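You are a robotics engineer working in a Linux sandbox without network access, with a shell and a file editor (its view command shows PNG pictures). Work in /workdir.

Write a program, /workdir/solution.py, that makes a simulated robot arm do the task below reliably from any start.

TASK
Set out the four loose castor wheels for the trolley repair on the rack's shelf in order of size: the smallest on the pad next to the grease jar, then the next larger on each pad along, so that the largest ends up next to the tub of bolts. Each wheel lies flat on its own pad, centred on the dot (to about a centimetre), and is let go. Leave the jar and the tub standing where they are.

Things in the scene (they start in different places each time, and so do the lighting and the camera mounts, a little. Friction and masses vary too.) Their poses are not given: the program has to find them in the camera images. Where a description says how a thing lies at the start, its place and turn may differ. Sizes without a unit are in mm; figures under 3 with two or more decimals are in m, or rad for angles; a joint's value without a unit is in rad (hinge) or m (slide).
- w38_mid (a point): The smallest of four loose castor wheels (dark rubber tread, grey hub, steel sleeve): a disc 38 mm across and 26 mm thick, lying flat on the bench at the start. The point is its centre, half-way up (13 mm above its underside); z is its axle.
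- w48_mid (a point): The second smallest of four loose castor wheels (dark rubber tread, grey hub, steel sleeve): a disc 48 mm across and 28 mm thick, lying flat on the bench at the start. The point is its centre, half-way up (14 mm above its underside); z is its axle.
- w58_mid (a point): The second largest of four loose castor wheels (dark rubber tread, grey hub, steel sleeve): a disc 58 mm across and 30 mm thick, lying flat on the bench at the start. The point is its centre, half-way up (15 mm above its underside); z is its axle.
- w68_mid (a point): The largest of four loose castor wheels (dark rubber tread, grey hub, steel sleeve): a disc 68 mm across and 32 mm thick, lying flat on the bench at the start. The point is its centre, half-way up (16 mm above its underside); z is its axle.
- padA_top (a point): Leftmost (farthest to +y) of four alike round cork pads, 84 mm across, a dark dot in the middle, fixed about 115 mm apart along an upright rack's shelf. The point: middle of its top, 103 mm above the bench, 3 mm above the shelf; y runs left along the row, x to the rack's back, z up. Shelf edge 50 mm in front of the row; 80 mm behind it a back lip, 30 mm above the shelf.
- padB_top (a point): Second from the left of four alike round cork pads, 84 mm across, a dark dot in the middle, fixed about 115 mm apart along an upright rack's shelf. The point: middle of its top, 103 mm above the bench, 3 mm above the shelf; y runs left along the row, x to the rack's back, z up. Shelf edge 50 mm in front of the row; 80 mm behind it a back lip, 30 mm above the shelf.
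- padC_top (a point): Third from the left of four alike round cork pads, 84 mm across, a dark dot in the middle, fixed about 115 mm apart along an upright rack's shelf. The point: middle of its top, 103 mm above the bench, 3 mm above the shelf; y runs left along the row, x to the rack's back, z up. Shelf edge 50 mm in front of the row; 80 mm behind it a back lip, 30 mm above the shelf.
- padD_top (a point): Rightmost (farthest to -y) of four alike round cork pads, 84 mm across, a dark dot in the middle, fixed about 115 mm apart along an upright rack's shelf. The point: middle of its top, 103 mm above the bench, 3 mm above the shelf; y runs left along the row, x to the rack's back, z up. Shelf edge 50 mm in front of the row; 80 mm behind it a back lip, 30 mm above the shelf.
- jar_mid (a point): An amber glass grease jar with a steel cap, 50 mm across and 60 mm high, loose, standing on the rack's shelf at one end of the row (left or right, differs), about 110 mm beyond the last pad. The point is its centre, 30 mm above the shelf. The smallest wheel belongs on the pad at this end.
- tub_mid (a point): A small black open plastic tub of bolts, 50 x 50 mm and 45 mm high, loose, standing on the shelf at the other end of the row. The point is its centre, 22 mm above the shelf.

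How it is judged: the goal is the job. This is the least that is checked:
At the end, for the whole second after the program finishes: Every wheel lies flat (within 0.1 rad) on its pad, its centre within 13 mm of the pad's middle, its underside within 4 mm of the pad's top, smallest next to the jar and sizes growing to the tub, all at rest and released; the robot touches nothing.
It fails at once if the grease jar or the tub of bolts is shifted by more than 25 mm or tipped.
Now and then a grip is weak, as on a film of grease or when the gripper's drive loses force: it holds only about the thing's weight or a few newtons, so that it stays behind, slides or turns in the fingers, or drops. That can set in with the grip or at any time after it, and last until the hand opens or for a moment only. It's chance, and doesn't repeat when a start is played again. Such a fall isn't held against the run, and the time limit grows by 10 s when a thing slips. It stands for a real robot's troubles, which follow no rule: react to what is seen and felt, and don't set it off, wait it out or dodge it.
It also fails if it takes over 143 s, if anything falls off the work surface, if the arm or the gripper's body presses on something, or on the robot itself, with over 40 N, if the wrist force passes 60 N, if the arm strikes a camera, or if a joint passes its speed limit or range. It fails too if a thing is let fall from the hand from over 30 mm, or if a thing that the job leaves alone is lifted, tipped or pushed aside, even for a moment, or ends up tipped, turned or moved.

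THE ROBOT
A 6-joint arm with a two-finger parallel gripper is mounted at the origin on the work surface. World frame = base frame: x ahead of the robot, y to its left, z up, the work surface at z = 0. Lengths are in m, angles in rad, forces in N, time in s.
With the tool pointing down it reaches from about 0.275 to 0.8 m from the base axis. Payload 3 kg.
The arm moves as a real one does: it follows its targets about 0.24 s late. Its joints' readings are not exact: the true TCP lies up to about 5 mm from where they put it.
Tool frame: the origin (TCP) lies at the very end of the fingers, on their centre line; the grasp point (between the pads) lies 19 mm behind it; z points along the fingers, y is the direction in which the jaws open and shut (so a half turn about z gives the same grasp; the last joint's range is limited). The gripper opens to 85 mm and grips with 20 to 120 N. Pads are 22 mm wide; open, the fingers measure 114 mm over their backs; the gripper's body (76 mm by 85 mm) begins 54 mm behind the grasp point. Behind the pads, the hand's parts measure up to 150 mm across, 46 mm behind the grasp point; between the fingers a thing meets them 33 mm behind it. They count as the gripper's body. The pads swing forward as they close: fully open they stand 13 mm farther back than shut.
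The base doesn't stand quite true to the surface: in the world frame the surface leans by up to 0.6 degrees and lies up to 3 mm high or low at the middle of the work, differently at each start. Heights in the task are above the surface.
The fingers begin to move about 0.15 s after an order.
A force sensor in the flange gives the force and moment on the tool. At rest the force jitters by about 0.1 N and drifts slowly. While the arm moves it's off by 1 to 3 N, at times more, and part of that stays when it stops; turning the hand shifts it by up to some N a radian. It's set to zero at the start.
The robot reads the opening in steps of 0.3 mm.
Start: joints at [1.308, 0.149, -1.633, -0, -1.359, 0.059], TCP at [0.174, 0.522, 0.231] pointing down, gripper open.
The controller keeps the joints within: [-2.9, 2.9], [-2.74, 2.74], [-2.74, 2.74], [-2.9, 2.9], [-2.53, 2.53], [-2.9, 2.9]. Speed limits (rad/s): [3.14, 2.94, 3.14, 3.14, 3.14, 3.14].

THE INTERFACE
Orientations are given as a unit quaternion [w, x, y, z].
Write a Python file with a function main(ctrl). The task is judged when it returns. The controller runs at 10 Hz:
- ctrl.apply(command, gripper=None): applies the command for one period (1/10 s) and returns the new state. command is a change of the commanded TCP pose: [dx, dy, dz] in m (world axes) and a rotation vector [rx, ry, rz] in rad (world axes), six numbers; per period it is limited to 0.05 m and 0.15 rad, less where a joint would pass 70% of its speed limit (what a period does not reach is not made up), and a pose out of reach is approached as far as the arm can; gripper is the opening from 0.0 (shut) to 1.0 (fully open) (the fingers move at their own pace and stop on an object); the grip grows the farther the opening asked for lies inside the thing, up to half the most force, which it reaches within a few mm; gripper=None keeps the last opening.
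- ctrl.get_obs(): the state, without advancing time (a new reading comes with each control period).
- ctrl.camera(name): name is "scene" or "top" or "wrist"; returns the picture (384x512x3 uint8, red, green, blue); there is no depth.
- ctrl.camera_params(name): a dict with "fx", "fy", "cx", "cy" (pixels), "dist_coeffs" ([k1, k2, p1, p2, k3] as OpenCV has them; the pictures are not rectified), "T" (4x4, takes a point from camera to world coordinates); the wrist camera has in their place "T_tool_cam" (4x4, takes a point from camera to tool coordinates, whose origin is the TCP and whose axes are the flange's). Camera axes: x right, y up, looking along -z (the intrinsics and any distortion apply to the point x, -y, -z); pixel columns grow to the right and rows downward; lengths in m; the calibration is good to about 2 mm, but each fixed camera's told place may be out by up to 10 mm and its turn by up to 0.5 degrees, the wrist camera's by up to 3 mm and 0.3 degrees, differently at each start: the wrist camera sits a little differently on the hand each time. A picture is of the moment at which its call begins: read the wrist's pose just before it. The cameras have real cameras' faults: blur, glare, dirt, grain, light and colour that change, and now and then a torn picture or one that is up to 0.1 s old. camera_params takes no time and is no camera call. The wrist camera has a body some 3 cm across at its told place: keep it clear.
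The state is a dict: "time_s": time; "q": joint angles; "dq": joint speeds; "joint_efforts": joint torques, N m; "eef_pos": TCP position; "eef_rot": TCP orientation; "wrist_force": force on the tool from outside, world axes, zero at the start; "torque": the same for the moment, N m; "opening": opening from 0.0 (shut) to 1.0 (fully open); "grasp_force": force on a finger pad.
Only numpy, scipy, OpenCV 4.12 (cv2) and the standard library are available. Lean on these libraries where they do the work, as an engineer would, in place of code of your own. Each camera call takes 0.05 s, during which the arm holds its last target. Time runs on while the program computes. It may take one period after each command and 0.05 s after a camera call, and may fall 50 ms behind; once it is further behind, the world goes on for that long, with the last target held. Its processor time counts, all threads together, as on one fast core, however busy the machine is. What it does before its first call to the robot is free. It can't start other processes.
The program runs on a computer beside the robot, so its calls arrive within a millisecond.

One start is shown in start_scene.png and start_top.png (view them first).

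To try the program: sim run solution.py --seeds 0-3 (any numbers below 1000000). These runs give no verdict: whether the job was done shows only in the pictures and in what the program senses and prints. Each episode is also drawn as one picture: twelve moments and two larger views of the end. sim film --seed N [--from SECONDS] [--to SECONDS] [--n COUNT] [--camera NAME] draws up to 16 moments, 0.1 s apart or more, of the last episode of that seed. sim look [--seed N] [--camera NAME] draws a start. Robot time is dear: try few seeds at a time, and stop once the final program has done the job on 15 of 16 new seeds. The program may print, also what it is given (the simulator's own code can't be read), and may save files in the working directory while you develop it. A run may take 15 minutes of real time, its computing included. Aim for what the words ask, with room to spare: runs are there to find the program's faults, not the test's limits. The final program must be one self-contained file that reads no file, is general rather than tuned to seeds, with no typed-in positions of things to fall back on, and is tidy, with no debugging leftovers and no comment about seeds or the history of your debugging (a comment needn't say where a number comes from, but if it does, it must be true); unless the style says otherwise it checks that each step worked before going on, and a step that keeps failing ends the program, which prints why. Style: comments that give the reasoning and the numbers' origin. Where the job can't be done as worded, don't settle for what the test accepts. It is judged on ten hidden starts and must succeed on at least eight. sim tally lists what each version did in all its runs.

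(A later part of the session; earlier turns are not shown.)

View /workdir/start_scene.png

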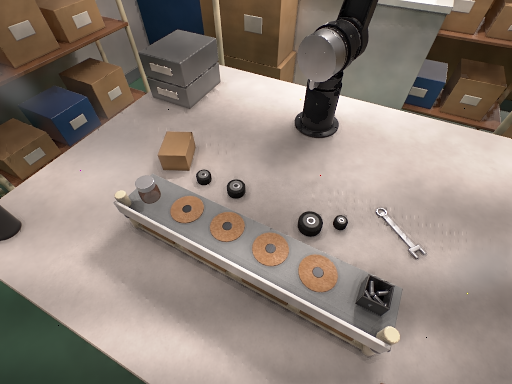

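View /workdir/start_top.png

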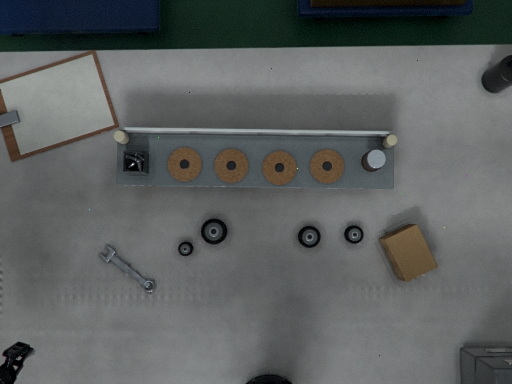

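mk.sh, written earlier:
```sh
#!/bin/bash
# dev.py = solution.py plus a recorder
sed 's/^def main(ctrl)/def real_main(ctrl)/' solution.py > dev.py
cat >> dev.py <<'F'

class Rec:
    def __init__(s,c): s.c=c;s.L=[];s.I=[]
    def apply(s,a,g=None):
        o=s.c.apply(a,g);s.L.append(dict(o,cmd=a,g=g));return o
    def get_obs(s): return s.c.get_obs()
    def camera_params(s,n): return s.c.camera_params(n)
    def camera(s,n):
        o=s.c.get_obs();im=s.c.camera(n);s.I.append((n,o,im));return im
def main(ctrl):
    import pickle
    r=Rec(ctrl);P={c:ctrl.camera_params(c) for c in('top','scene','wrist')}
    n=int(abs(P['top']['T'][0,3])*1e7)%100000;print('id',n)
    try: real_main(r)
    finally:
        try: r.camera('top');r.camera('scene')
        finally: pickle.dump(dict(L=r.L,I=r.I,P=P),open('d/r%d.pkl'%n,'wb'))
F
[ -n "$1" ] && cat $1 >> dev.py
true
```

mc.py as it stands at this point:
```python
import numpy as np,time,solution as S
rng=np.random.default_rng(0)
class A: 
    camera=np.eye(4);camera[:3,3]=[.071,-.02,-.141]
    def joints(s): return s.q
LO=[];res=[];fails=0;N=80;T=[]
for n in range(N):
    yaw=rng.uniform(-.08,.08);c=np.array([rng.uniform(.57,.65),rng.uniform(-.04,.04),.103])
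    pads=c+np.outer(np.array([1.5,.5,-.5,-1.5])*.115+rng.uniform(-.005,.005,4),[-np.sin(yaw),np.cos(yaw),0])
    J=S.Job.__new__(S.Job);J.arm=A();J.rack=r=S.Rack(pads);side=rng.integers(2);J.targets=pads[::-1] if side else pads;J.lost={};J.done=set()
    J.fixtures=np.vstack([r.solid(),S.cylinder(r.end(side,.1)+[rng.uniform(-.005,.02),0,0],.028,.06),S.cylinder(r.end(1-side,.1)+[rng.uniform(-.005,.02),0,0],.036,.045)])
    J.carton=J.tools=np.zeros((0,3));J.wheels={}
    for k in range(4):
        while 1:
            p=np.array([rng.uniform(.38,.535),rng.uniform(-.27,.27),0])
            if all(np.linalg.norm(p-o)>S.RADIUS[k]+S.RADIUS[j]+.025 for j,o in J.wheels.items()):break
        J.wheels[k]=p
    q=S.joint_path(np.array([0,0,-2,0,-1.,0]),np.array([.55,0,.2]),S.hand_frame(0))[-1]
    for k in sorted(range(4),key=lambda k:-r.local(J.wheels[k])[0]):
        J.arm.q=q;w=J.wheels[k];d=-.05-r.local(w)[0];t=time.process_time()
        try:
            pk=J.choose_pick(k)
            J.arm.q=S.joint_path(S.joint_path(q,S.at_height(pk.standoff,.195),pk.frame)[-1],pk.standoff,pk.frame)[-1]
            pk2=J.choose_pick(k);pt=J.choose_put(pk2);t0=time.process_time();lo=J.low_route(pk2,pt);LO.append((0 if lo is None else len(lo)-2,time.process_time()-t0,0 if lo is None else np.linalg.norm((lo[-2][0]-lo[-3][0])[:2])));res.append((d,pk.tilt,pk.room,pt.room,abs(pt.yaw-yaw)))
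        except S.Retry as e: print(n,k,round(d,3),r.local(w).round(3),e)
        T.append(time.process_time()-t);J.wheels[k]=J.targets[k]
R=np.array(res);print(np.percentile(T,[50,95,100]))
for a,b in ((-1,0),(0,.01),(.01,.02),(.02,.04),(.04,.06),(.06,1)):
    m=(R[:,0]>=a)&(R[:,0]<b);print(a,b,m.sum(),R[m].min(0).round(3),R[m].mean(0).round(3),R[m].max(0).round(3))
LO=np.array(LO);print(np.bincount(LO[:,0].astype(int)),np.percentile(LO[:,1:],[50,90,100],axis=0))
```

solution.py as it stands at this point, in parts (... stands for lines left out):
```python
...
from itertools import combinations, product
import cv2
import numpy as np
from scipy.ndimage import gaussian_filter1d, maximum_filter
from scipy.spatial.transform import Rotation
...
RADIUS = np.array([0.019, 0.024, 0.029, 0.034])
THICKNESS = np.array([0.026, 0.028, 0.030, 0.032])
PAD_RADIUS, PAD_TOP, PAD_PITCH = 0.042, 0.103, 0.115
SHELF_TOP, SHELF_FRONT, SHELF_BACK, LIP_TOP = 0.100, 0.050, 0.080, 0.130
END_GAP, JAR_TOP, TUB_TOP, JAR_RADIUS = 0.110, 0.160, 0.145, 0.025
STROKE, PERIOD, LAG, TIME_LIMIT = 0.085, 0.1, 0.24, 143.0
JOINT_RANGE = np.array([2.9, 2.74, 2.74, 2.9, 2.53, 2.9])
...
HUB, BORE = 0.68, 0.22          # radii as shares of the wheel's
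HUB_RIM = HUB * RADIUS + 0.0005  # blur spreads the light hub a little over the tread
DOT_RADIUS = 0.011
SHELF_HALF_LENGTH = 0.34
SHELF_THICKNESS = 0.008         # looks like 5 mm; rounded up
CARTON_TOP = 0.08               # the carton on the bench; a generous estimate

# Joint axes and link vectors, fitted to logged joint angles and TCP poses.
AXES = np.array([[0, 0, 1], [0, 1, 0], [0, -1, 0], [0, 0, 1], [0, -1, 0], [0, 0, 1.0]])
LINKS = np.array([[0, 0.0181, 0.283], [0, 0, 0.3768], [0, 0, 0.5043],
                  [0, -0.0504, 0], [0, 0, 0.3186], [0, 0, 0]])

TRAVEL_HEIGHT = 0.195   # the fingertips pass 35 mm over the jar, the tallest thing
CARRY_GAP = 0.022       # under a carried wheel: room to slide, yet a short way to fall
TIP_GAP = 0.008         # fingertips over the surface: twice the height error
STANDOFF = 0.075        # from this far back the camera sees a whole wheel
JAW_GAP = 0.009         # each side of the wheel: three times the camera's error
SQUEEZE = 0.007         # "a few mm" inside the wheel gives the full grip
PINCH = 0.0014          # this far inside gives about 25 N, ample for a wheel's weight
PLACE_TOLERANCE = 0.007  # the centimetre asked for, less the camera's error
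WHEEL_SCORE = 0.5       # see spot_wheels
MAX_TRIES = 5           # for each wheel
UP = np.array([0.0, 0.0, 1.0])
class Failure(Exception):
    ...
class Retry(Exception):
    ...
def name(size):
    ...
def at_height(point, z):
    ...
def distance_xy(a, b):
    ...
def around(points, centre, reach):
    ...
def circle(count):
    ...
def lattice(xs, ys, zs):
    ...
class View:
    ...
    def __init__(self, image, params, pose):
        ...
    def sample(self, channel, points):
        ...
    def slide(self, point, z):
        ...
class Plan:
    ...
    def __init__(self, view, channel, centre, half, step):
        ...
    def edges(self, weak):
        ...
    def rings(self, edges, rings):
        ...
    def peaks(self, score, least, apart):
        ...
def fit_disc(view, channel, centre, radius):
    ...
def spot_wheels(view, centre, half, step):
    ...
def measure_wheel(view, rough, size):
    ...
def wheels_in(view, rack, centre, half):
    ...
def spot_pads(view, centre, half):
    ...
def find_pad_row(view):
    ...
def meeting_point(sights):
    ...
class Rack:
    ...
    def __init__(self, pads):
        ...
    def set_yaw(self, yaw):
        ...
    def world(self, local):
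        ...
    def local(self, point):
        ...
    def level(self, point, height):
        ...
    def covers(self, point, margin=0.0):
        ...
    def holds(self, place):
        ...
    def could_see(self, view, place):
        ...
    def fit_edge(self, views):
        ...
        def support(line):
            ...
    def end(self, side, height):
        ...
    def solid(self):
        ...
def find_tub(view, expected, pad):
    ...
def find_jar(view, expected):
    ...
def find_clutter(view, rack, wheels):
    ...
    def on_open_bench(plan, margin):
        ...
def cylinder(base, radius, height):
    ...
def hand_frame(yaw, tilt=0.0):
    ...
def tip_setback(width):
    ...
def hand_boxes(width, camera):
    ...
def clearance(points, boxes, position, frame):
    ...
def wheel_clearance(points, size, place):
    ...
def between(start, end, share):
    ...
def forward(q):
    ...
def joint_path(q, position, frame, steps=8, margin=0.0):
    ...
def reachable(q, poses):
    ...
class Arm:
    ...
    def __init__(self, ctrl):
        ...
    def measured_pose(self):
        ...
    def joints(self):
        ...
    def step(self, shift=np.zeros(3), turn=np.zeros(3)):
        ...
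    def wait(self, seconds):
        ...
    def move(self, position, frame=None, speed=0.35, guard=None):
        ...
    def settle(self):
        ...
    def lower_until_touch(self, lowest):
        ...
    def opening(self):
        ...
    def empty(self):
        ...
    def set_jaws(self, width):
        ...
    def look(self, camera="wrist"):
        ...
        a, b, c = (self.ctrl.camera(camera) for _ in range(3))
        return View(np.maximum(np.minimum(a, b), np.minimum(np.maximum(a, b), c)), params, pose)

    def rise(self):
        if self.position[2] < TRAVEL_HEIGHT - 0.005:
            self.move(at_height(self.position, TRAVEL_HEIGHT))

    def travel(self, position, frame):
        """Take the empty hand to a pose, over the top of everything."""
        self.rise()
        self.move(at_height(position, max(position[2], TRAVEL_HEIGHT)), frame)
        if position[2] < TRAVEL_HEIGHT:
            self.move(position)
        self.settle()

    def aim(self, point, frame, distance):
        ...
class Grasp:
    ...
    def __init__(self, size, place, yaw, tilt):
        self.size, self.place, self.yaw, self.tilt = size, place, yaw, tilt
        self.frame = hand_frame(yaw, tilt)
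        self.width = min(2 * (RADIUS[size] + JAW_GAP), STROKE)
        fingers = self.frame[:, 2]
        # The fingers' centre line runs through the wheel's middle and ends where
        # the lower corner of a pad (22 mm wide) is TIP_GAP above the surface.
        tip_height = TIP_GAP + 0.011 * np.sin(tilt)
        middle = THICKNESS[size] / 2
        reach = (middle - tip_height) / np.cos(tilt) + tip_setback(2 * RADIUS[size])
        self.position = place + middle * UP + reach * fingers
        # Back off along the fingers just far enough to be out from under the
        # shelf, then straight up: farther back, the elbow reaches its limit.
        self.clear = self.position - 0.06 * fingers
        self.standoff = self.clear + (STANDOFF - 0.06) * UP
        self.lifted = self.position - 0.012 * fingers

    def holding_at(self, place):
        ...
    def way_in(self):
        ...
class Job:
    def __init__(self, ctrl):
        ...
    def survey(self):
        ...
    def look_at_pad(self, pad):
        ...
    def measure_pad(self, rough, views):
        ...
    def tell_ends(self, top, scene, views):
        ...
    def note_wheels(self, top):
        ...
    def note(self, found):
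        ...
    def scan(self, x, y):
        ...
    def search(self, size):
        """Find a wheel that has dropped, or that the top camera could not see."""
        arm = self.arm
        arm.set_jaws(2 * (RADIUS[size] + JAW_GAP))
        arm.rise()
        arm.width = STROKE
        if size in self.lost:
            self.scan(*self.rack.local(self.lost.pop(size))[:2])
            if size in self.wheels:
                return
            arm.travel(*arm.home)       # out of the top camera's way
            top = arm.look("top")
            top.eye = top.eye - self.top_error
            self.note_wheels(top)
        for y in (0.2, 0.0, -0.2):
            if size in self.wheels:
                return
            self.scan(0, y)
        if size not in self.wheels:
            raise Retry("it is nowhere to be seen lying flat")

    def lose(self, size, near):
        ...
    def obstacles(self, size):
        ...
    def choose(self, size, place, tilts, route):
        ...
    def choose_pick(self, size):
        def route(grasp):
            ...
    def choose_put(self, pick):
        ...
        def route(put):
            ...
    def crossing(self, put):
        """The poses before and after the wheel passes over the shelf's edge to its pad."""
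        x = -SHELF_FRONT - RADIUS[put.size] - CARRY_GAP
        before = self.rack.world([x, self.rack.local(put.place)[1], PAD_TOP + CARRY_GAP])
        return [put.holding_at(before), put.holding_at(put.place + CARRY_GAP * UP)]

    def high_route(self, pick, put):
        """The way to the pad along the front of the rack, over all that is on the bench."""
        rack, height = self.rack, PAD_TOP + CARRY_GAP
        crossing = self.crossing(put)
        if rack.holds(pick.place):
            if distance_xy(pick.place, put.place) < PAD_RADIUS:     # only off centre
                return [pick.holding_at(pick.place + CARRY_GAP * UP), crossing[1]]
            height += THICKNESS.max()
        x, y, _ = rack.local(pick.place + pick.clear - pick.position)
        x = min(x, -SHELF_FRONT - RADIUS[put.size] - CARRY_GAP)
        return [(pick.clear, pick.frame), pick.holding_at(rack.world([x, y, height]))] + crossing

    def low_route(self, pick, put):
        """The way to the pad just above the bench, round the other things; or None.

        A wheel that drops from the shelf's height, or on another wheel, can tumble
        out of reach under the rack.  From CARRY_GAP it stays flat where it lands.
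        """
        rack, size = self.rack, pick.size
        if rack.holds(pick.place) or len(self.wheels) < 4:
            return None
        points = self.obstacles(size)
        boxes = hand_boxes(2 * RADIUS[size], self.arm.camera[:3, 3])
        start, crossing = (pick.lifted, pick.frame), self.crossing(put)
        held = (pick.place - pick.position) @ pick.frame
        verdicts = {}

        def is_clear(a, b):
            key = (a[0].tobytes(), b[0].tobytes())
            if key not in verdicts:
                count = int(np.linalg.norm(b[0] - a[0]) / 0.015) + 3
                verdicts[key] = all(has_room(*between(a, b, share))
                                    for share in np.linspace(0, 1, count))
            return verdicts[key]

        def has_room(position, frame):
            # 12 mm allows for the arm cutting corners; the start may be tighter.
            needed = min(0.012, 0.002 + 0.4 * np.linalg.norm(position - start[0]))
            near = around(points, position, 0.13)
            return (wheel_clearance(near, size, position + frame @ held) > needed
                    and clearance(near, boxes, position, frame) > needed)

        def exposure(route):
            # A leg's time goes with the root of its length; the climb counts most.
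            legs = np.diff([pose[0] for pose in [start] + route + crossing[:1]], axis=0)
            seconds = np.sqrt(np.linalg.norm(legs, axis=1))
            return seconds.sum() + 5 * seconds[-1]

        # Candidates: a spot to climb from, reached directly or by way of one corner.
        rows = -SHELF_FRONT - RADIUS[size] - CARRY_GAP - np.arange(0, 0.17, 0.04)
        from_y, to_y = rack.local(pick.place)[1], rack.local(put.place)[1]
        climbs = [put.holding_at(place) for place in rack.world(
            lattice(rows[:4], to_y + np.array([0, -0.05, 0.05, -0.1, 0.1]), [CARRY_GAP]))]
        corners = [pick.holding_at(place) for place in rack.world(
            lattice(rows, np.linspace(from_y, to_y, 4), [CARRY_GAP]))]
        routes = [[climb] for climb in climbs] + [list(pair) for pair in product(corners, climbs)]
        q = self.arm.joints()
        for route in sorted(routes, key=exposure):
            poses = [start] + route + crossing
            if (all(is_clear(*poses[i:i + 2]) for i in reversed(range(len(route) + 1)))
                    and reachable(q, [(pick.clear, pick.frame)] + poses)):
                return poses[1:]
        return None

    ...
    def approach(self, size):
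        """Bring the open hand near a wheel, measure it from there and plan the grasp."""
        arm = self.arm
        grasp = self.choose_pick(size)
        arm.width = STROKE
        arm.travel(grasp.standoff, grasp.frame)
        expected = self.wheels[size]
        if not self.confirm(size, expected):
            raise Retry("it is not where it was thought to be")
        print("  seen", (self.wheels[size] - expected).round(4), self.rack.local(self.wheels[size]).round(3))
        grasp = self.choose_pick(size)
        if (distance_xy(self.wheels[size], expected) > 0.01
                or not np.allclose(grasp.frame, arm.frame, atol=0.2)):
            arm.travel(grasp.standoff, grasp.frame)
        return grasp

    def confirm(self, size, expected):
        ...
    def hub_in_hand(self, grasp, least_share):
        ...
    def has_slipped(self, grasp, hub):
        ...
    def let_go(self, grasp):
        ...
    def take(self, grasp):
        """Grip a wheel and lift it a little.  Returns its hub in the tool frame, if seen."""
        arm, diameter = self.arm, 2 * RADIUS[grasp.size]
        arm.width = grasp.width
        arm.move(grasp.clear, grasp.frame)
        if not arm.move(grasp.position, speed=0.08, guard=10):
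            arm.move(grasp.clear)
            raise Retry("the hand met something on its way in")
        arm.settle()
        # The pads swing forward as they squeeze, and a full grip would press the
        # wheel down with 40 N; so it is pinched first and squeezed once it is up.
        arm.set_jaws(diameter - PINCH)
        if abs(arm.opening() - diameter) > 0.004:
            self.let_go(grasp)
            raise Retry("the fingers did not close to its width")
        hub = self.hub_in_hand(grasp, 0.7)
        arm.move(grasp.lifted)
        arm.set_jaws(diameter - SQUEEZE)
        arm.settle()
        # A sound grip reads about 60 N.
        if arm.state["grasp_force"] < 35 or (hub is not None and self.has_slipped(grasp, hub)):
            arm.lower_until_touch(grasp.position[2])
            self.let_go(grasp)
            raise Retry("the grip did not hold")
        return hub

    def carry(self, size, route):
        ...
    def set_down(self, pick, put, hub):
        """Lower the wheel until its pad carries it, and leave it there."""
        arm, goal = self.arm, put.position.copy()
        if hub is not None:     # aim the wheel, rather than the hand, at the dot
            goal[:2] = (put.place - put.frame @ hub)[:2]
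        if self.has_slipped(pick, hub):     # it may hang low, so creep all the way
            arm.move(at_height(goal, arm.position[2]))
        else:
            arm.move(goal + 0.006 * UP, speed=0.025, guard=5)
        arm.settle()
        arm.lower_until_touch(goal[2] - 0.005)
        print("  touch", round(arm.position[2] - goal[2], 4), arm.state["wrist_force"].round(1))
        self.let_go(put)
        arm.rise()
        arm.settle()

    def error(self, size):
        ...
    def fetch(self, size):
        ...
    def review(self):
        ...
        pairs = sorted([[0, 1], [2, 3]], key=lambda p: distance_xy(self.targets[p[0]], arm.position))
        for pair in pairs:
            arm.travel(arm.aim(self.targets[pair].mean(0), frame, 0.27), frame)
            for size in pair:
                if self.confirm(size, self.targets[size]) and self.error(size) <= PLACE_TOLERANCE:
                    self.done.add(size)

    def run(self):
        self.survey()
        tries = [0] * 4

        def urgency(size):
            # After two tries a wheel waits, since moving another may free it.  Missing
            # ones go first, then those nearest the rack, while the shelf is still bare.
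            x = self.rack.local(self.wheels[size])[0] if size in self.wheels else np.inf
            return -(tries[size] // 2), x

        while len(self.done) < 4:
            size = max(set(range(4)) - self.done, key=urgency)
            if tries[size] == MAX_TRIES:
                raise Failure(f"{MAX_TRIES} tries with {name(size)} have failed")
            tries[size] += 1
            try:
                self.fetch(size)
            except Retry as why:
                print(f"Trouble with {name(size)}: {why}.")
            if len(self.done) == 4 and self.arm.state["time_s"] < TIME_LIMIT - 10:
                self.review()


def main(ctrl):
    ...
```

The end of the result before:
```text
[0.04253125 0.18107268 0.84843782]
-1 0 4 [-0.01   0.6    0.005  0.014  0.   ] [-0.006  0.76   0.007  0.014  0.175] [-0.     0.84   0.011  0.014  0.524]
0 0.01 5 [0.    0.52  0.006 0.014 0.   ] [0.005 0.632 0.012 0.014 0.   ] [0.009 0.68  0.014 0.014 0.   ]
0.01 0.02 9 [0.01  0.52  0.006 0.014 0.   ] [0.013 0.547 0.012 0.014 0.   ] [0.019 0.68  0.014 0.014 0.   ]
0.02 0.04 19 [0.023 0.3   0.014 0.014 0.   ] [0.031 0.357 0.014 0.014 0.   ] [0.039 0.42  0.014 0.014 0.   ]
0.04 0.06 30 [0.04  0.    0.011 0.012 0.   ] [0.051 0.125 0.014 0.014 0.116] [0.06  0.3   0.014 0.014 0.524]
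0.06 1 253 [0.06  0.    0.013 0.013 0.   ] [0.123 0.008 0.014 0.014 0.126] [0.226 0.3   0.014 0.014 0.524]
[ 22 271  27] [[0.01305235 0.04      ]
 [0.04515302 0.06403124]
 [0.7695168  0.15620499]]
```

```bash
cd /workdir; python3 - <<'E'
exec(open('ed.py').read())
rep("key = (a[0].tobytes(), b[0].tobytes())","key = id(a), id(b)      # the candidates share most of their legs")
save()
E
cat > inj.txt <<'E'

_apply=Rec.apply;_move=Arm.move;_carry=Job.carry;ST={'n':0,'at':None,'route':[]}
def carry(s,size,route):
    ST['n']+=1;ST['route']=route
    try: return _carry(s,size,route)
    finally: ST['route']=[]
def move(s,position,*a,**k):
    plan={1:(0,4),3:(-2,5),5:(-2,2)}.get(ST['n'])
    if plan and ST['route'] and position is ST['route'][plan[0]][0]: ST['at']=len(s.ctrl.L)+plan[1]
    return _move(s,position,*a,**k)
def apply(s,a,g=None):
    if ST['at'] is not None and 0<=len(s.L)-ST['at']<2:
        g=min(1,g+.13);print('INJECT',round(s.L[-1]['time_s'],1),s.L[-1]['eef_pos'].round(3))
    return _apply(s,a,g)
Job.carry=carry;Rec.apply=apply;Arm.move=move
E
./mk.sh inj.txt; sim run dev.py --seeds 12-13 | grep -v -e " hub " -e " pad 0"
```

```text
seed 12: ran (120.95 s, 0.3 s of it while the program computed)
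  peaks (forces smoothed over 0.04 s; joint_speed as a share of its limit): {'wrist_N': 20.06, 'joint_speed': 0.43}
  printed:
    id 30118
    top [0.9, 0.88, 0.87, 0.84]
      seen [-0.0007 -0.0038  0.    ] [-0.121 -0.187 -0.   ]
      pick [-0.061  0.     0.014] put [-0.061  0.014] 10.6
      route [[-0.18, -0.16, 0.03]] 10.7
    INJECT 14.6 [ 0.45  -0.103  0.024]
    INJECT 14.7 [ 0.438 -0.096  0.025]
    Trouble with the 48 mm wheel: it dropped out of the fingers.
      seen [-0.0001  0.0003 -0.    ] [-0.162 -0.17  -0.   ]
      pick [-0.061  0.     0.014] put [-0.061  0.014] 21.0
      route [[-0.18, -0.16, 0.03]] 21.1
      touch 0.0014 [-1.4  1.   2.2]
      seen [-0.0004  0.     -0.    ] [-0.126 -0.076 -0.   ]
      pick [-0.061  0.15   0.014] put [-0.061  0.014] 35.4
      route [[-0.1, 0.07, 0.02]] 35.6
    INJECT 40.6 [0.494 0.17  0.047]
    INJECT 40.7 [0.496 0.185 0.062]
    Trouble with the 68 mm wheel: it dropped out of the fingers.
    top []
    Trouble with the 68 mm wheel: it is nowhere to be seen lying flat.
      seen [-0.0003 -0.0012  0.    ] [-0.139  0.164 -0.   ]
      pick [-0.061  0.     0.014] put [-0.061  0.014] 57.5
      route [[-0.14, 0.16, 0.06], [-0.14, 0.16, 0.13]] 57.7
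      touch 0.0046 [-1.3  2.   6.6]
      seen [ 0. -0. -0.] [-0.139 -0.275 -0.   ]
      pick [-0.061  0.     0.014] put [0.462 0.014] 75.1
      route [[-0.14, -0.27, 0.07], [-0.14, -0.27, 0.13]] 75.2
    INJECT 79.9 [ 0.439 -0.194  0.13 ]
    INJECT 80.0 [ 0.44  -0.191  0.132]
    Trouble with the 38 mm wheel: it dropped out of the fingers.
      seen [-0.0001  0.0006 -0.    ] [-0.088 -0.329 -0.   ]
      pick [-0.061  0.42   0.014] put [-0.236  0.014] 85.8
      route [[-0.11, -0.33, 0.07], [-0.11, -0.33, 0.14]] 86.0
      touch 0.001 [-1.9  2.1  6.8]
    Trouble with the 68 mm wheel: it is nowhere to be seen lying flat.
    Trouble with the 68 mm wheel: it is nowhere to be seen lying flat.
    Trouble with the 68 mm wheel: it is nowhere to be seen lying flat.
    Stopped: 5 tries with the 68 mm wheel have failed.
seed 13: stopped at 37.53 s: the force at the wrist passed 60 N (37.53 s, 0.19 s of it while the program computed)
  peaks (forces smoothed over 0.04 s; joint_speed as a share of its limit): {'wrist_N': 66.6, 'joint_speed': 0.35}
  printed:
    id 58712
    top [0.87, 0.87, 0.84, 0.83, 0.5]
      seen [ 0.      0.0019 -0.    ] [-0.135  0.021 -0.   ]
      pick [-0.043  0.     0.014] put [-0.741  0.014] 11.2
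      route [[-0.13, 0.18, 0.03]] 11.3
    Trouble with the 38 mm wheel: the grip did not hold.
      seen [-0.0002 -0.0023  0.    ] [-0.136  0.019 -0.   ]
      pick [-0.043  0.     0.014] put [-0.741  0.014] 21.6
      route [[-0.13, 0.18, 0.03]] 21.7
    Trouble with the 38 mm wheel: the grip did not hold.
      seen [-0.0023  0.0005  0.    ] [-0.152 -0.212  0.   ]
      pick [-0.043  0.     0.014] put [-0.566  0.014] 33.0
      route [[-0.15, -0.18, 0.02]] 33.1
    INJECT 37.0 [ 0.441 -0.202  0.015]
    INJECT 37.1 [ 0.444 -0.197  0.018]
seed 12 drawn, picture: /workdir/pics/film_38_12.png
seed 13 drawn, picture: /workdir/pics/film_38_13.png
2 run
```

```bash
cd /workdir; python3 -c "
import pickle,numpy as np
L=pickle.load(open('d/r58712.pkl','rb'))['L']
for o in L:
  if 13<o['time_s']<18.5 or 23.5<o['time_s']<27 or 36<o['time_s']: print(round(o['time_s'],2),(o['eef_pos']*1e3).round(1),o['wrist_force'].round(1),round(o['opening']*85,1),round(o['grasp_force'],1),round(o['g']*85,1))"; sim film --seed 13 --from 36.6 --to 37.6 --n 11 --camera wrist; sim film --seed 12 --from 40.6 --to 42.1 --n 16 --camera wrist
```

View /workdir/pics/film_38_12.png

View /workdir/pics/part_5_13.png

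View /workdir/pics/part_6_12.png

```text
13.04 [465.3  26.6   7. ] [2.3 2.5 1.1] 56.1 0.0 56.0
13.14 [465.4  26.6   6.4] [2.4 2.2 0.8] 56.1 0.0 56.0
13.24 [465.5  26.6   6.1] [2.6 1.7 0.7] 56.1 0.0 56.0
13.34 [465.4  26.7   6. ] [2.5 2.1 1.3] 56.1 0.0 36.6
13.44 [465.4  26.6   5.9] [2.5 1.9 0.9] 50.3 0.0 36.6
13.54 [465.5  26.6   5.9] [-0.   1.5  9.2] 37.3 15.8 36.6
13.64 [465.5  26.6   5.9] [ 1.2  1.9 12.2] 37.1 21.6 36.6
13.89 [465.5  26.7   5.9] [ 1.   1.8 12.1] 37.1 21.6 36.6
13.99 [465.5  26.7   5.9] [ 1.4  1.9 12.2] 37.1 21.6 36.6
14.09 [465.3  26.6   6. ] [2.6 1.9 1.1] 37.1 21.3 36.6
14.19 [463.6  26.4   8. ] [ 2.6  2.6 -0.8] 37.1 21.5 31.0
14.29 [463.1  26.4  11.7] [ 3.1  1.7 -1. ] 36.0 59.9 31.0
14.39 [463.5  26.4  14.2] [ 3.3  2.7 -1. ] 36.0 59.9 31.0
14.49 [463.4  26.4  15.4] [ 3.2  2.9 -1.3] 36.0 59.9 31.0
14.59 [463.3  26.4  15.8] [ 3.5  2.7 -1.9] 36.8 26.7 31.0
14.69 [463.3  26.4  16.1] [ 3.4  2.4 -1.9] 36.8 26.0 31.0
14.79 [463.7  26.4  16.5] [ 2.9  1.9 -1.1] 36.8 26.0 31.0
14.89 [464.7  26.6  17.1] [ 2.3  2.6 -1. ] 36.8 26.0 31.0
14.99 [465.   26.6  17.3] [ 2.2  2.4 -0.7] 36.8 26.0 31.0
15.09 [465.   26.6  17.3] [ 2.3  2.4 -0.7] 36.8 26.0 31.0
15.19 [465.   26.6  17.3] [ 1.9  2.5 -1. ] 36.8 26.0 31.0
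15.29 [465.   26.6  17.3] [ 2.3  2.7 -0.9] 36.8 26.0 31.0
15.39 [465.   26.6  17.3] [ 2.2  2.3 -1. ] 36.8 26.0 31.0
15.49 [465.3  26.6  17.3] [ 1.9  2.6 -0.9] 36.8 26.0 31.0
15.59 [466.2  26.7  17.3] [ 2.2  2.  -0.7] 36.8 26.0 31.0
15.69 [466.1  26.8  16.4] [ 2.6  2.1 -0.7] 36.8 26.0 31.0
15.79 [465.9  26.7  15.2] [ 3.1  2.4 -0.7] 36.8 26.0 31.0
15.89 [465.8  26.7  14.4] [ 2.9  2.5 -0.3] 36.8 26.0 31.0
15.99 [465.8  26.7  13.9] [ 2.5  2.5 -0.3] 36.8 26.0 31.0
16.09 [465.9  26.7  13.4] [ 2.7  2.  -0.5] 36.8 26.0 31.0
16.19 [466.   26.7  13. ] [ 2.8  2.2 -0.5] 36.8 26.0 31.0
16.29 [466.   26.8  12.7] [ 2.4  2.2 -0.3] 36.8 26.0 31.0
16.39 [466.1  26.7  12.3] [ 2.5  2.2 -0.1] 36.8 26.0 31.0
16.49 [466.2  26.7  11.9] [ 2.8  2.6 -0.2] 36.8 26.0 31.0
16.59 [466.3  26.8  11.6] [ 3.   2.2 -0. ] 36.8 26.0 31.0
16.69 [466.3  26.8  11.2] [3.2 2.4 0.1] 36.8 26.0 31.0
16.79 [466.4  26.8  10.9] [ 3.1  2.4 -0. ] 36.8 26.0 31.0
16.89 [466.4  26.8  10.5] [ 3.   2.5 -0.1] 36.8 26.0 31.0
16.99 [466.5  26.8  10.1] [3.2 2.3 0.2] 36.8 26.0 31.0
17.09 [466.6  26.8   9.8] [ 3.2  2.4 -0.5] 36.8 26.0 31.0
17.19 [466.6  26.8   9.4] [ 3.   2.5 -0.2] 36.8 26.0 31.0
17.29 [466.4  26.8   8.9] [2.9 2.7 0. ] 36.8 26.0 31.0
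17.39 [465.7  26.7   8. ] [2.7 2.6 0.2] 36.8 26.0 31.0
17.49 [465.5  26.6   7.5] [2.8 2.8 0.2] 36.8 26.0 31.0
17.59 [465.5  26.6   7.1] [2.8 2.5 0.5] 36.8 26.0 31.0
17.69 [465.4  26.6   6.7] [2.4 2.4 0.3] 36.8 26.0 31.0
17.79 [465.4  26.6   6.2] [2.7 1.8 0. ] 36.8 26.0 31.0
17.89 [465.4  26.7   5.9] [2.2 2.3 3.2] 36.8 26.1 56.0
17.99 [465.5  26.7   5.7] [2.4 2.3 0.8] 42.9 0.0 56.0
18.09 [465.5  26.7   5.5] [2.  2.3 1. ] 55.6 0.0 56.0
18.19 [465.5  26.7   5.4] [2.3 2.2 0.8] 56.1 0.0 56.0
18.29 [465.5  26.7   5.4] [2.2 2.3 0.8] 56.1 0.0 56.0
18.39 [465.5  26.6   5.4] [2.1 2.5 0.9] 56.1 0.0 56.0
18.49 [465.6  26.4   5.4] [2.4 2.2 0.7] 56.1 0.0 56.0
23.54 [465.1  24.3   6.3] [2.5 2.5 0.9] 56.1 0.0 56.0
23.64 [465.2  24.4   6.1] [2.6 2.2 1. ] 56.1 0.0 56.0
23.74 [465.2  24.3   5.9] [2.4 2.2 0.7] 56.1 0.0 36.6
23.84 [465.2  24.3   5.9] [2.2 2.  0.6] 50.3 0.0 36.6
23.94 [465.2  24.4   5.9] [-0.5  1.7  8.3] 37.3 15.8 36.6
24.04 [465.2  24.4   5.9] [ 0.7  2.3 11.3] 37.1 21.6 36.6
24.29 [465.3  24.4   5.9] [ 0.7  2.6 11. ] 37.1 21.6 36.6
24.39 [465.3  24.3   5.9] [ 0.9  2.2 10.8] 37.1 21.6 36.6
24.49 [465.1  24.3   6. ] [2.4 1.9 1.4] 37.1 21.3 36.6
24.59 [463.3  24.2   8. ] [ 1.9  2.4 -1.5] 37.1 21.4 31.0
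24.69 [462.9  24.1  11.7] [ 2.9  2.  -1.3] 36.0 59.9 31.0
24.79 [463.3  24.1  14.2] [ 2.1  2.4 -1.2] 36.0 59.9 31.0
24.89 [463.2  24.1  15.4] [ 2.1  2.2 -1.1] 36.0 59.9 31.0
24.99 [463.2  24.1  15.9] [ 2.   2.7 -1. ] 37.3 14.0 31.0
25.09 [463.1  24.1  16.1] [ 2.3  2.5 -1.1] 37.3 13.5 31.0
25.19 [463.4  24.2  16.4] [ 2.3  2.  -0.5] 37.3 13.4 31.0
25.29 [464.5  24.2  17.1] [ 3.   2.3 -0.1] 37.3 13.4 31.0
25.39 [464.8  24.3  17.3] [ 2.4  2.3 -0.6] 37.3 13.4 31.0
25.49 [464.8  24.3  17.3] [ 2.6  2.2 -0.6] 37.3 13.4 31.0
25.59 [464.8  24.3  17.3] [ 2.6  2.  -0.4] 37.3 13.4 31.0
25.69 [464.8  24.3  17.3] [ 2.6  2.3 -0.4] 37.3 13.4 31.0
25.79 [464.8  24.3  17.3] [ 2.5  2.3 -0.6] 37.3 13.4 31.0
25.89 [465.1  24.3  17.3] [ 2.6  2.4 -0.3] 37.3 13.4 31.0
25.99 [466.   24.5  17.3] [ 2.6  2.8 -0.1] 37.3 13.4 31.0
26.09 [465.9  24.4  16.3] [ 2.4  2.6 -0.5] 37.3 13.4 31.0
26.19 [465.6  24.4  15.2] [ 2.4  2.5 -0.6] 37.3 13.4 31.0
26.29 [465.5  24.4  14.4] [ 2.6  2.3 -0.2] 37.3 13.4 31.0
26.39 [465.6  24.4  13.9] [2.4 2.5 0. ] 37.3 13.4 31.0
26.49 [465.6  24.4  13.4] [3.  2.7 0.1] 37.3 13.4 31.0
26.59 [465.7  24.4  13. ] [ 2.7  2.4 -0.1] 37.3 13.4 31.0
26.69 [465.9  24.2  12.7] [ 2.5  2.5 -0.1] 37.3 13.4 31.0
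26.79 [466.   24.1  12.4] [2.  2.3 0.2] 37.3 13.4 31.0
26.89 [466.   24.1  12. ] [2.2 2.6 0. ] 37.3 13.4 31.0
26.99 [466.1  24.1  11.6] [2.3 2.5 0.1] 37.3 13.4 31.0
36.09 [ 437.  -205.3    6.2] [ 3.5  1.9 -2. ] 66.2 67.8 61.0
36.19 [ 437.4 -205.5    8.8] [ 3.   2.8 -2.2] 66.2 67.8 61.0
36.29 [ 437.4 -205.5   10.1] [ 2.7  2.6 -2.1] 66.2 67.8 61.0
36.39 [ 437.3 -205.5   10.7] [ 2.9  2.6 -2.5] 66.2 67.8 61.0
36.49 [ 437.3 -205.4   11. ] [ 3.2  2.7 -2.6] 66.2 67.8 61.0
36.74 [ 437.6 -205.6   11.5] [ 2.1  2.5 -2.6] 66.2 67.8 61.0
36.84 [ 438.4 -205.9   12.2] [ 2.5  2.9 -2.4] 66.2 67.9 61.0
36.94 [ 439.1 -204.9   13.2] [ 3.1  2.9 -2.7] 66.2 68.0 61.0
37.04 [ 441.1 -201.6   15.2] [ 2.1  2.4 -1.7] 66.2 68.1 61.0
37.14 [ 444.  -196.6   18. ] [ 2.8  1.6 -2.6] 66.2 68.1 72.0
37.24 [ 447.3 -190.7   21.2] [3.4 2.7 0. ] 71.3 0.0 72.0
37.34 [ 449.3 -184.8   23.5] [ 3.6  0.6 -1.2] 72.1 1.0 61.0
37.44 [ 450.2 -180.1   24.8] [5.1 4.6 3. ] 66.2 4.8 61.0
picture: /workdir/pics/part_5_13.png
picture: /workdir/pics/part_6_12.png
```

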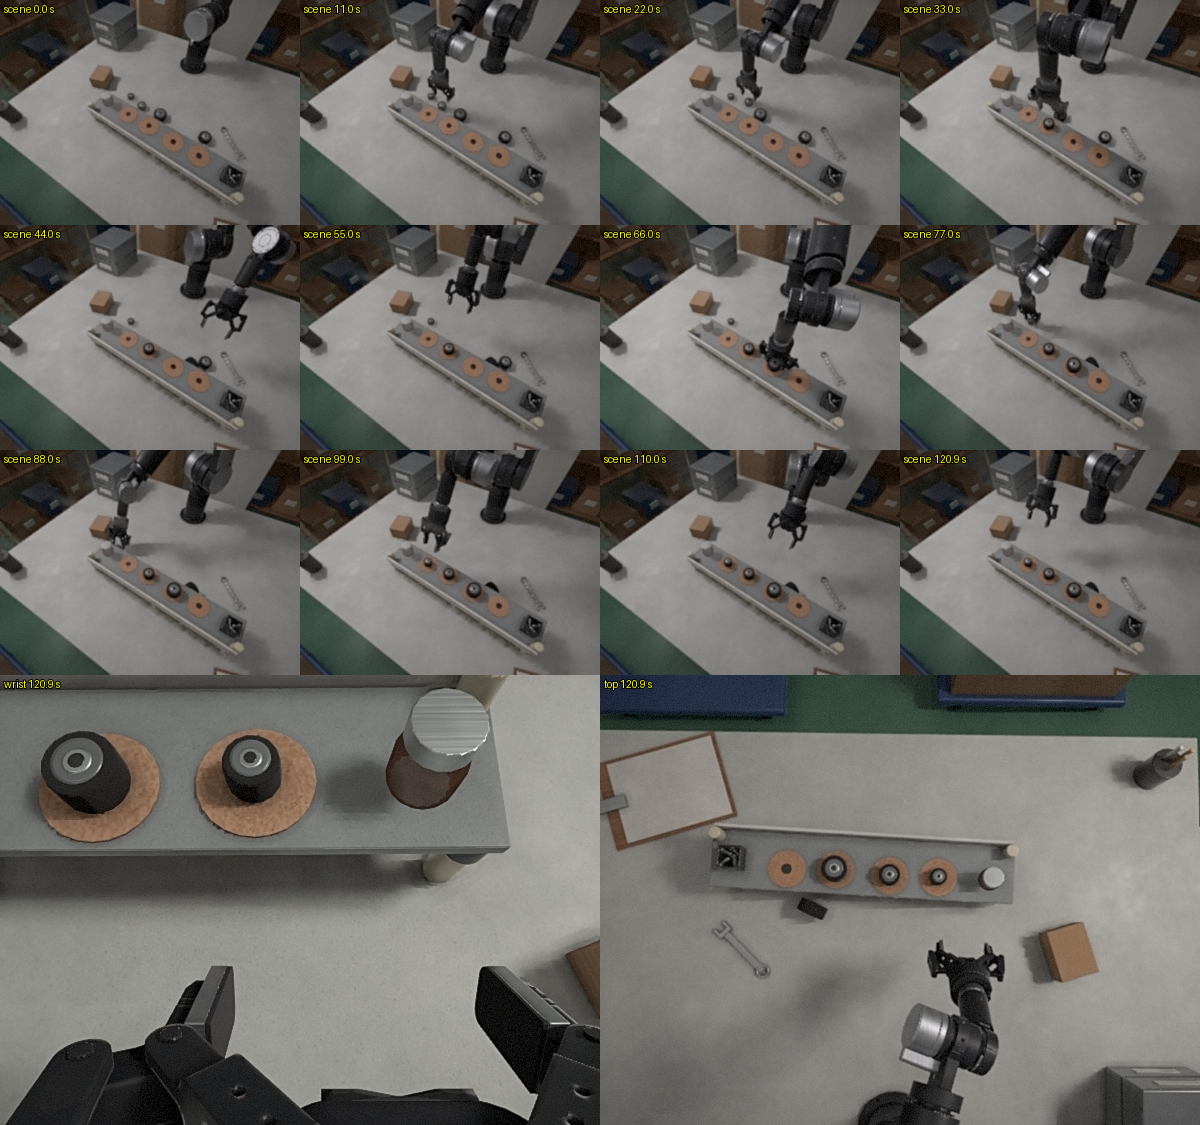

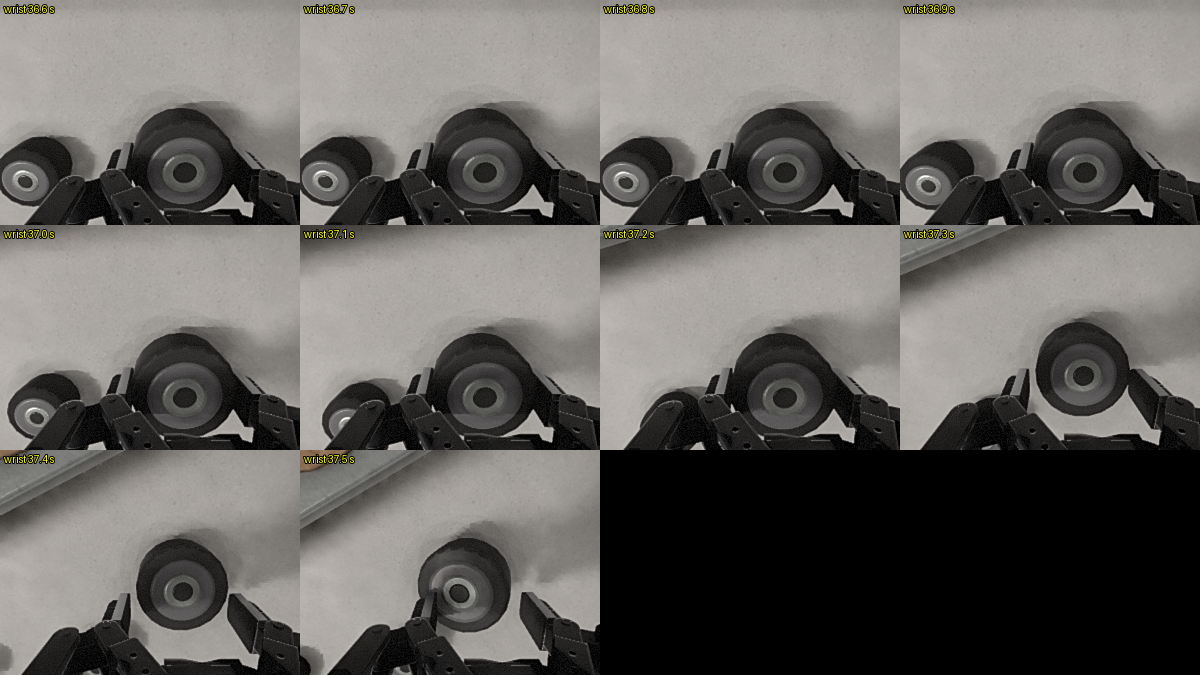

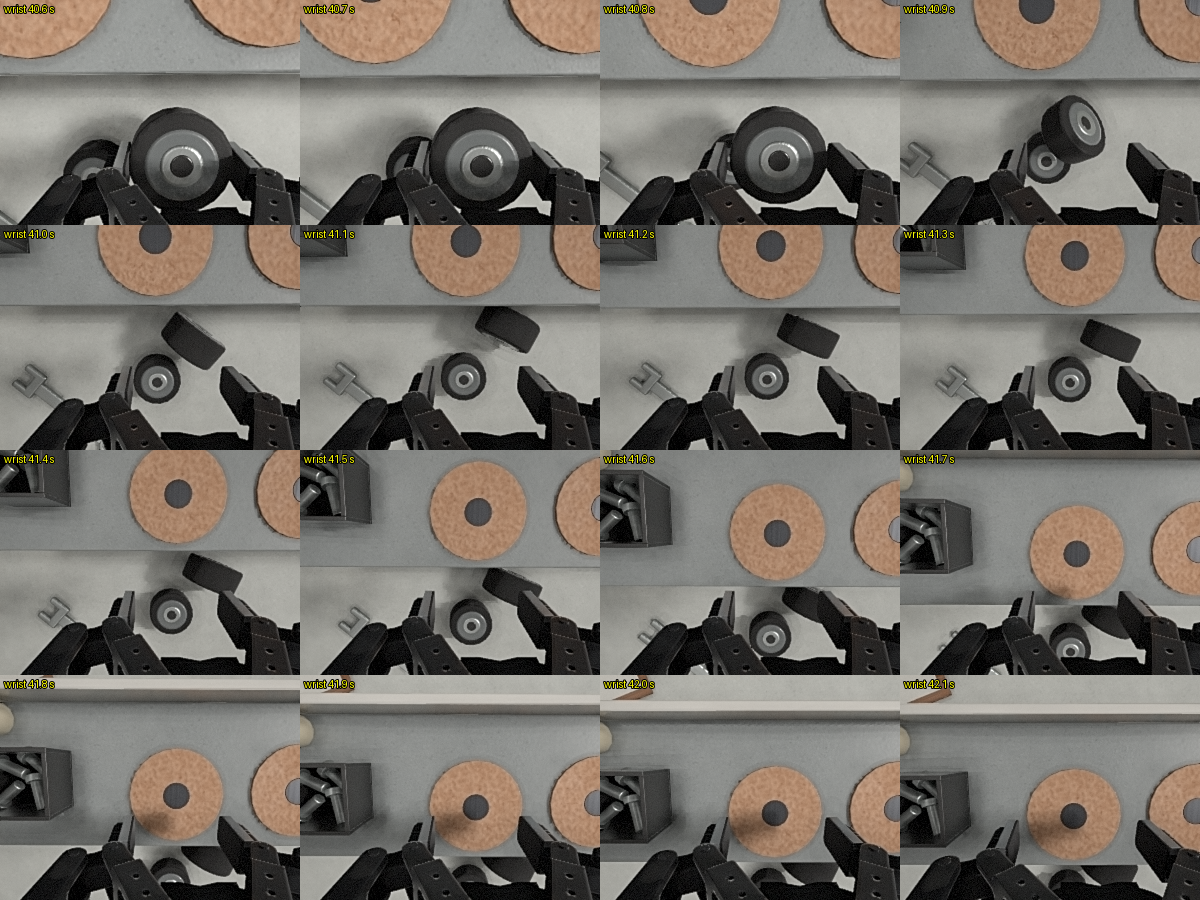

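```bash
cd /workdir; python3 - <<'E'
exec(open('ed.py').read())
between("CARRY_GAP = 0.022","TIP_GAP =",'''CARRY_GAP = 0.035       # a short way to fall, yet the fingertips clear a fallen wheel
EDGE_GAP = 0.022        # between a rising wheel and the shelf's edge
''')
s=s.replace("RADIUS[put.size] - CARRY_GAP","RADIUS[put.size] - EDGE_GAP").replace("RADIUS[size] - CARRY_GAP","RADIUS[size] - EDGE_GAP")
rep('''        self.lifted = self.position - 0.012 * fingers
''','''        self.lifted = self.position - 0.012 * fingers     # to try the grip
        self.raised = self.position - CARRY_GAP / np.cos(tilt) * fingers
''')
rep("start, crossing = (pick.lifted, pick.frame)","start, crossing = (pick.raised, pick.frame)")
rep("                return poses[1:]","                return poses")
rep("From CARRY_GAP it stays flat where it lands.","From low down it is likely to stay flat.")
rep('''            arm.lower_until_touch(grasp.position[2])
''','''            if not slipped:
                arm.move(grasp.position + 0.003 * UP, speed=0.025, guard=5)
            arm.lower_until_touch(grasp.position[2])
''')
rep('''        # A sound grip reads about 60 N.
        if arm.state["grasp_force"] < 35 or (hub is not None and self.has_slipped(grasp, hub)):
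''','''        slipped = hub is not None and self.has_slipped(grasp, hub)
        if slipped or arm.state["grasp_force"] < 35:    # a sound grip reads about 60 N
''')
rep('''        if self.has_slipped(pick, hub):     # it may hang low, so creep all the way
            arm.move(at_height(goal, arm.position[2]))
        else:
            arm.move(goal + 0.006 * UP, speed=0.025, guard=5)
''','''        # A wheel that has slid can hang lower by as much of it as the fingers held.
        slack = THICKNESS[pick.size] - TIP_GAP if self.has_slipped(pick, hub) else 0
        arm.move(goal + (0.006 + slack) * UP, speed=0.03, guard=5)
''')
rep('''        arm.width = STROKE
        arm.travel(grasp.standoff, grasp.frame)
        expected''','''        arm.width = STROKE
        arm.travel(grasp.standoff, grasp.frame)
        expected''')
rep('''        if (distance_xy(self.wheels[size], expected) > 0.01
                or not np.allclose(grasp.frame, arm.frame, atol=0.2)):
            arm.travel(grasp.standoff, grasp.frame)
''','''        if not arm.is_near(grasp.standoff, grasp.frame):
            arm.travel(grasp.standoff, grasp.frame)
''')
between("    def travel(self","    def aim(",'''    def is_near(self, position, frame):
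        return (distance_xy(position, self.position) < 0.012
                and np.allclose(frame, self.frame, atol=0.2))

    def travel(self, position, frame):
        """Take the empty hand to a pose, over the top of everything unless it is near."""
        if not self.is_near(position, frame):
            self.rise()
            self.move(at_height(position, max(position[2], TRAVEL_HEIGHT)), frame)
        if not np.allclose(position, self.position):
            self.move(position, frame)
        self.settle()

''')
between("        def urgency(size):","        while len(self.done)",'')
rep('''            size = max(set(range(4)) - self.done, key=urgency)
''','''            # After two tries a wheel waits its turn, since moving another may free it.
            size = min(set(range(4)) - self.done, key=lambda s: (tries[s] // 2, self.rank(s)))
''')
rep('''    def run(self):''','''    def rank(self, size):
        """Sort key for the order of work.

        A missing wheel goes first, lest the hand run into it, and then any at the
        shelf's edge, while the shelf is bare.  Of the rest, those go first that
        need not be lifted over another wheel lying in front of their pad.
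        """
        if size not in self.wheels:
            return (0, 0.0)
        x = self.rack.local(self.wheels[size])[0]
        if x > -SHELF_FRONT - 0.02:
            return (1, -x)
        climb = self.rack.world([-SHELF_FRONT - RADIUS[size] - EDGE_GAP,
                                 self.rack.local(self.targets[size])[1], 0])
        blocked = any(np.linalg.norm(place - climb) < RADIUS[size] + RADIUS[other] + 0.02
                      for other, place in self.wheels.items() if other != size)
        return (2 + blocked, -x)

    def run(self):''')
save()
s=open('mc.py').read()
s=s.replace("    for k in sorted(range(4),key=lambda k:-r.local(J.wheels[k])[0]):\n","    left={0,1,2,3}\n    while left:\n        k=min(left,key=J.rank);left.remove(k);B.append(J.rank(k)[0])\n").replace("LO=[]","B=[];LO=[]").replace("N=80","N=150")+"print(np.bincount(B))\n"
open('mc.py','w').write(s)
E
python3 mc.py; sed -i 's/{1:(0,4),3:(-2,5),5:(-2,2)}/{1:(1,3),3:(-2,3),5:(-1,5)}/' inj.txt;./mk.sh inj.txt; sim run dev.py --seeds 12-13 | grep -v -e " hub " -e " pad 0"
```

```text
[0.04093631 0.18006056 0.8512058 ]
-1 0 10 [-0.01   0.6    0.005  0.013  0.   ] [-0.004  0.76   0.01   0.014  0.07 ] [-0.     0.84   0.014  0.014  0.175]
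0 0.01 8 [0.    0.52  0.006 0.014 0.   ] [0.004 0.66  0.012 0.014 0.   ] [0.009 0.76  0.014 0.014 0.   ]
0.01 0.02 11 [0.01  0.52  0.006 0.014 0.   ] [0.013 0.556 0.012 0.014 0.   ] [0.019 0.68  0.014 0.014 0.   ]
0.02 0.04 43 [0.021 0.3   0.014 0.014 0.   ] [0.031 0.372 0.014 0.014 0.02 ] [0.04  0.52  0.014 0.014 0.175]
0.04 0.06 60 [0.04  0.    0.011 0.012 0.   ] [0.051 0.118 0.014 0.014 0.096] [0.06  0.3   0.014 0.014 0.524]
0.06 1 468 [0.06  0.    0.012 0.013 0.   ] [0.124 0.005 0.014 0.014 0.125] [0.226 0.3   0.014 0.014 0.698]
[ 25   0 526  49] [[0.01375309 0.        ]
 [0.03921033 0.05      ]
 [0.76510337 0.13      ]]
[  0  29 559  12]
seed 12: ran (125.97 s, 0.28 s of it while the program computed)
  peaks (forces smoothed over 0.04 s; joint_speed as a share of its limit): {'wrist_N': 19.97, 'joint_speed': 0.43}
  printed:
    id 30118
    top [0.9, 0.88, 0.87, 0.84]
      seen [-0.0011 -0.      0.    ] [-0.138  0.163 -0.   ]
      pick [-0.061  0.     0.014] put [-0.061  0.014] 11.5
      route [[-0.14, 0.16, 0.04], [-0.1, 0.06, 0.04]] 11.6
    INJECT 15.9 [0.468 0.24  0.04 ]
    INJECT 16.0 [0.474 0.231 0.042]
    Trouble with the 58 mm wheel: it dropped out of the fingers.
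      seen [-0.0007 -0.0006 -0.    ] [-0.106  0.109 -0.   ]
      pick [-0.061  0.     0.014] put [-0.061  0.014] 22.1
      route [[-0.11, 0.11, 0.04], [-0.1, 0.11, 0.04]] 22.2
    Trouble with the 58 mm wheel: the grip did not hold.
      seen [-0.0007 -0.0037  0.    ] [-0.121 -0.187 -0.   ]
      pick [-0.061  0.     0.014] put [-0.061  0.014] 32.2
      route [[-0.12, -0.19, 0.04], [-0.1, -0.16, 0.04]] 32.4
      touch 0.0014 [-2.   1.8  5.1]
      seen [-0.002 -0.005  0.   ] [-0.139 -0.275 -0.   ]
      pick [-0.061  0.     0.014] put [0.462 0.014] 48.0
      route [[-0.14, -0.27, 0.04], [-0.13, -0.17, 0.04]] 48.1
    INJECT 53.2 [ 0.454 -0.091  0.049]
    INJECT 53.3 [ 0.454 -0.09   0.057]
    Trouble with the 38 mm wheel: it dropped out of the fingers.
    top []
    Trouble with the 38 mm wheel: it is nowhere to be seen lying flat.
      seen [ 0.0002 -0.0007  0.    ] [-0.126 -0.076 -0.   ]
      pick [-0.061  0.15   0.014] put [-0.061  0.014] 69.4
      route [[-0.13, -0.08, 0.06], [-0.13, -0.08, 0.14]] 69.5
      touch 0.0006 [-1.3  0.7  2.5]
    Trouble with the 38 mm wheel: it is nowhere to be seen lying flat.
    Trouble with the 38 mm wheel: it is nowhere to be seen lying flat.
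      seen [-0.0002 -0.0008 -0.    ] [-0.105  0.109 -0.   ]
      pick [-0.061  0.3    0.014] put [-0.061  0.014] 99.6
      route [[-0.12, 0.11, 0.06], [-0.12, 0.11, 0.14]] 99.8
    INJECT 105.9 [0.53  0.138 0.15 ]
    INJECT 106.0 [0.548 0.137 0.15 ]
      touch 0.028 [-0.2  1.2  0.3]
    Trouble with the 58 mm wheel: it lies 30 mm off centre.
      seen [-0.0002 -0.0001  0.    ] [-0.027  0.057  0.103]
      pick [-0.061  0.     0.014] put [-0.061  0.014] 111.3
      route [] 111.4
    Trouble with the 58 mm wheel: the grip did not hold.
    Trouble with the 38 mm wheel: it is nowhere to be seen lying flat.
    Stopped: 5 tries with the 38 mm wheel have failed.
seed 13: ran (112.02 s, 0.17 s of it while the program computed)
  peaks (forces smoothed over 0.04 s; joint_speed as a share of its limit): {'wrist_N': 16.04, 'joint_speed': 0.41}
  printed:
    id 58712
    top [0.87, 0.87, 0.84, 0.83, 0.5]
      seen [ 0.      0.0019 -0.    ] [-0.135  0.021 -0.   ]
      pick [-0.043  0.     0.014] put [-0.741  0.014] 11.2
      route [[-0.14, 0.02, 0.04], [-0.13, 0.18, 0.04]] 11.3
    INJECT 15.5 [0.466 0.032 0.04 ]
    INJECT 15.6 [0.467 0.04  0.041]
    Trouble with the 38 mm wheel: it dropped out of the fingers.
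      seen [-0.0018  0.0003 -0.    ] [-0.103  0.069 -0.   ]
      pick [-0.043  0.     0.014] put [-0.741  0.014] 21.9
      route [[-0.1, 0.07, 0.04], [-0.13, 0.18, 0.04]] 22.0
      touch 0.0002 [3.8 1.4 6. ]
      seen [-0.0023  0.0006  0.    ] [-0.152 -0.212  0.   ]
      pick [-0.043  0.     0.014] put [-0.566  0.014] 38.9
      route [[-0.15, -0.21, 0.04], [-0.15, -0.18, 0.04]] 39.1
    INJECT 44.0 [ 0.449 -0.174  0.042]
    INJECT 44.1 [ 0.45  -0.173  0.05 ]
    Trouble with the 68 mm wheel: it dropped out of the fingers.
      seen [-0.0022  0.0004  0.    ] [-0.134 -0.159  0.   ]
      pick [-0.392  0.     0.014] put [-0.566  0.014] 50.7
      route [[-0.13, -0.16, 0.04], [-0.15, -0.18, 0.04]] 50.9
      touch -0.0002 [2.8 2.4 3.1]
      seen [ 0.0013 -0.0016  0.    ] [-0.17  -0.105  0.   ]
      pick [-0.043  0.     0.014] put [-0.043  0.014] 66.3
      route [[-0.17, -0.1, 0.04], [-0.1, 0.06, 0.04]] 66.4
    INJECT 72.6 [0.537 0.068 0.146]
    INJECT 72.7 [0.553 0.068 0.146]
      touch 0.026 [2.4 1.7 0.3]
    Trouble with the 48 mm wheel: it lies 27 mm off centre.
      seen [ 0.0005 -0.0001 -0.    ] [-0.023  0.061  0.103]
      pick [-0.043  0.     0.014] put [-0.043  0.014] 78.4
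      route [] 78.6
      touch 0.0002 [1.6 2.5 4.3]
      seen [-0.0009 -0.0006 -0.    ] [-0.211  0.16   0.   ]
      pick [-0.043  0.     0.014] put [-0.043  0.014] 92.8
      route [[-0.21, 0.16, 0.04], [-0.1, -0.06, 0.04]] 92.9
      touch -0.001 [1.9 3.  6.3]
    Done: smallest to largest, the wheels lie 2.7, 1.5, 2.2, 2.2 mm from their dots.
seed 12 drawn, picture: /workdir/pics/film_40_12.png
seed 13 drawn, picture: /workdir/pics/film_40_13.png
2 run
```

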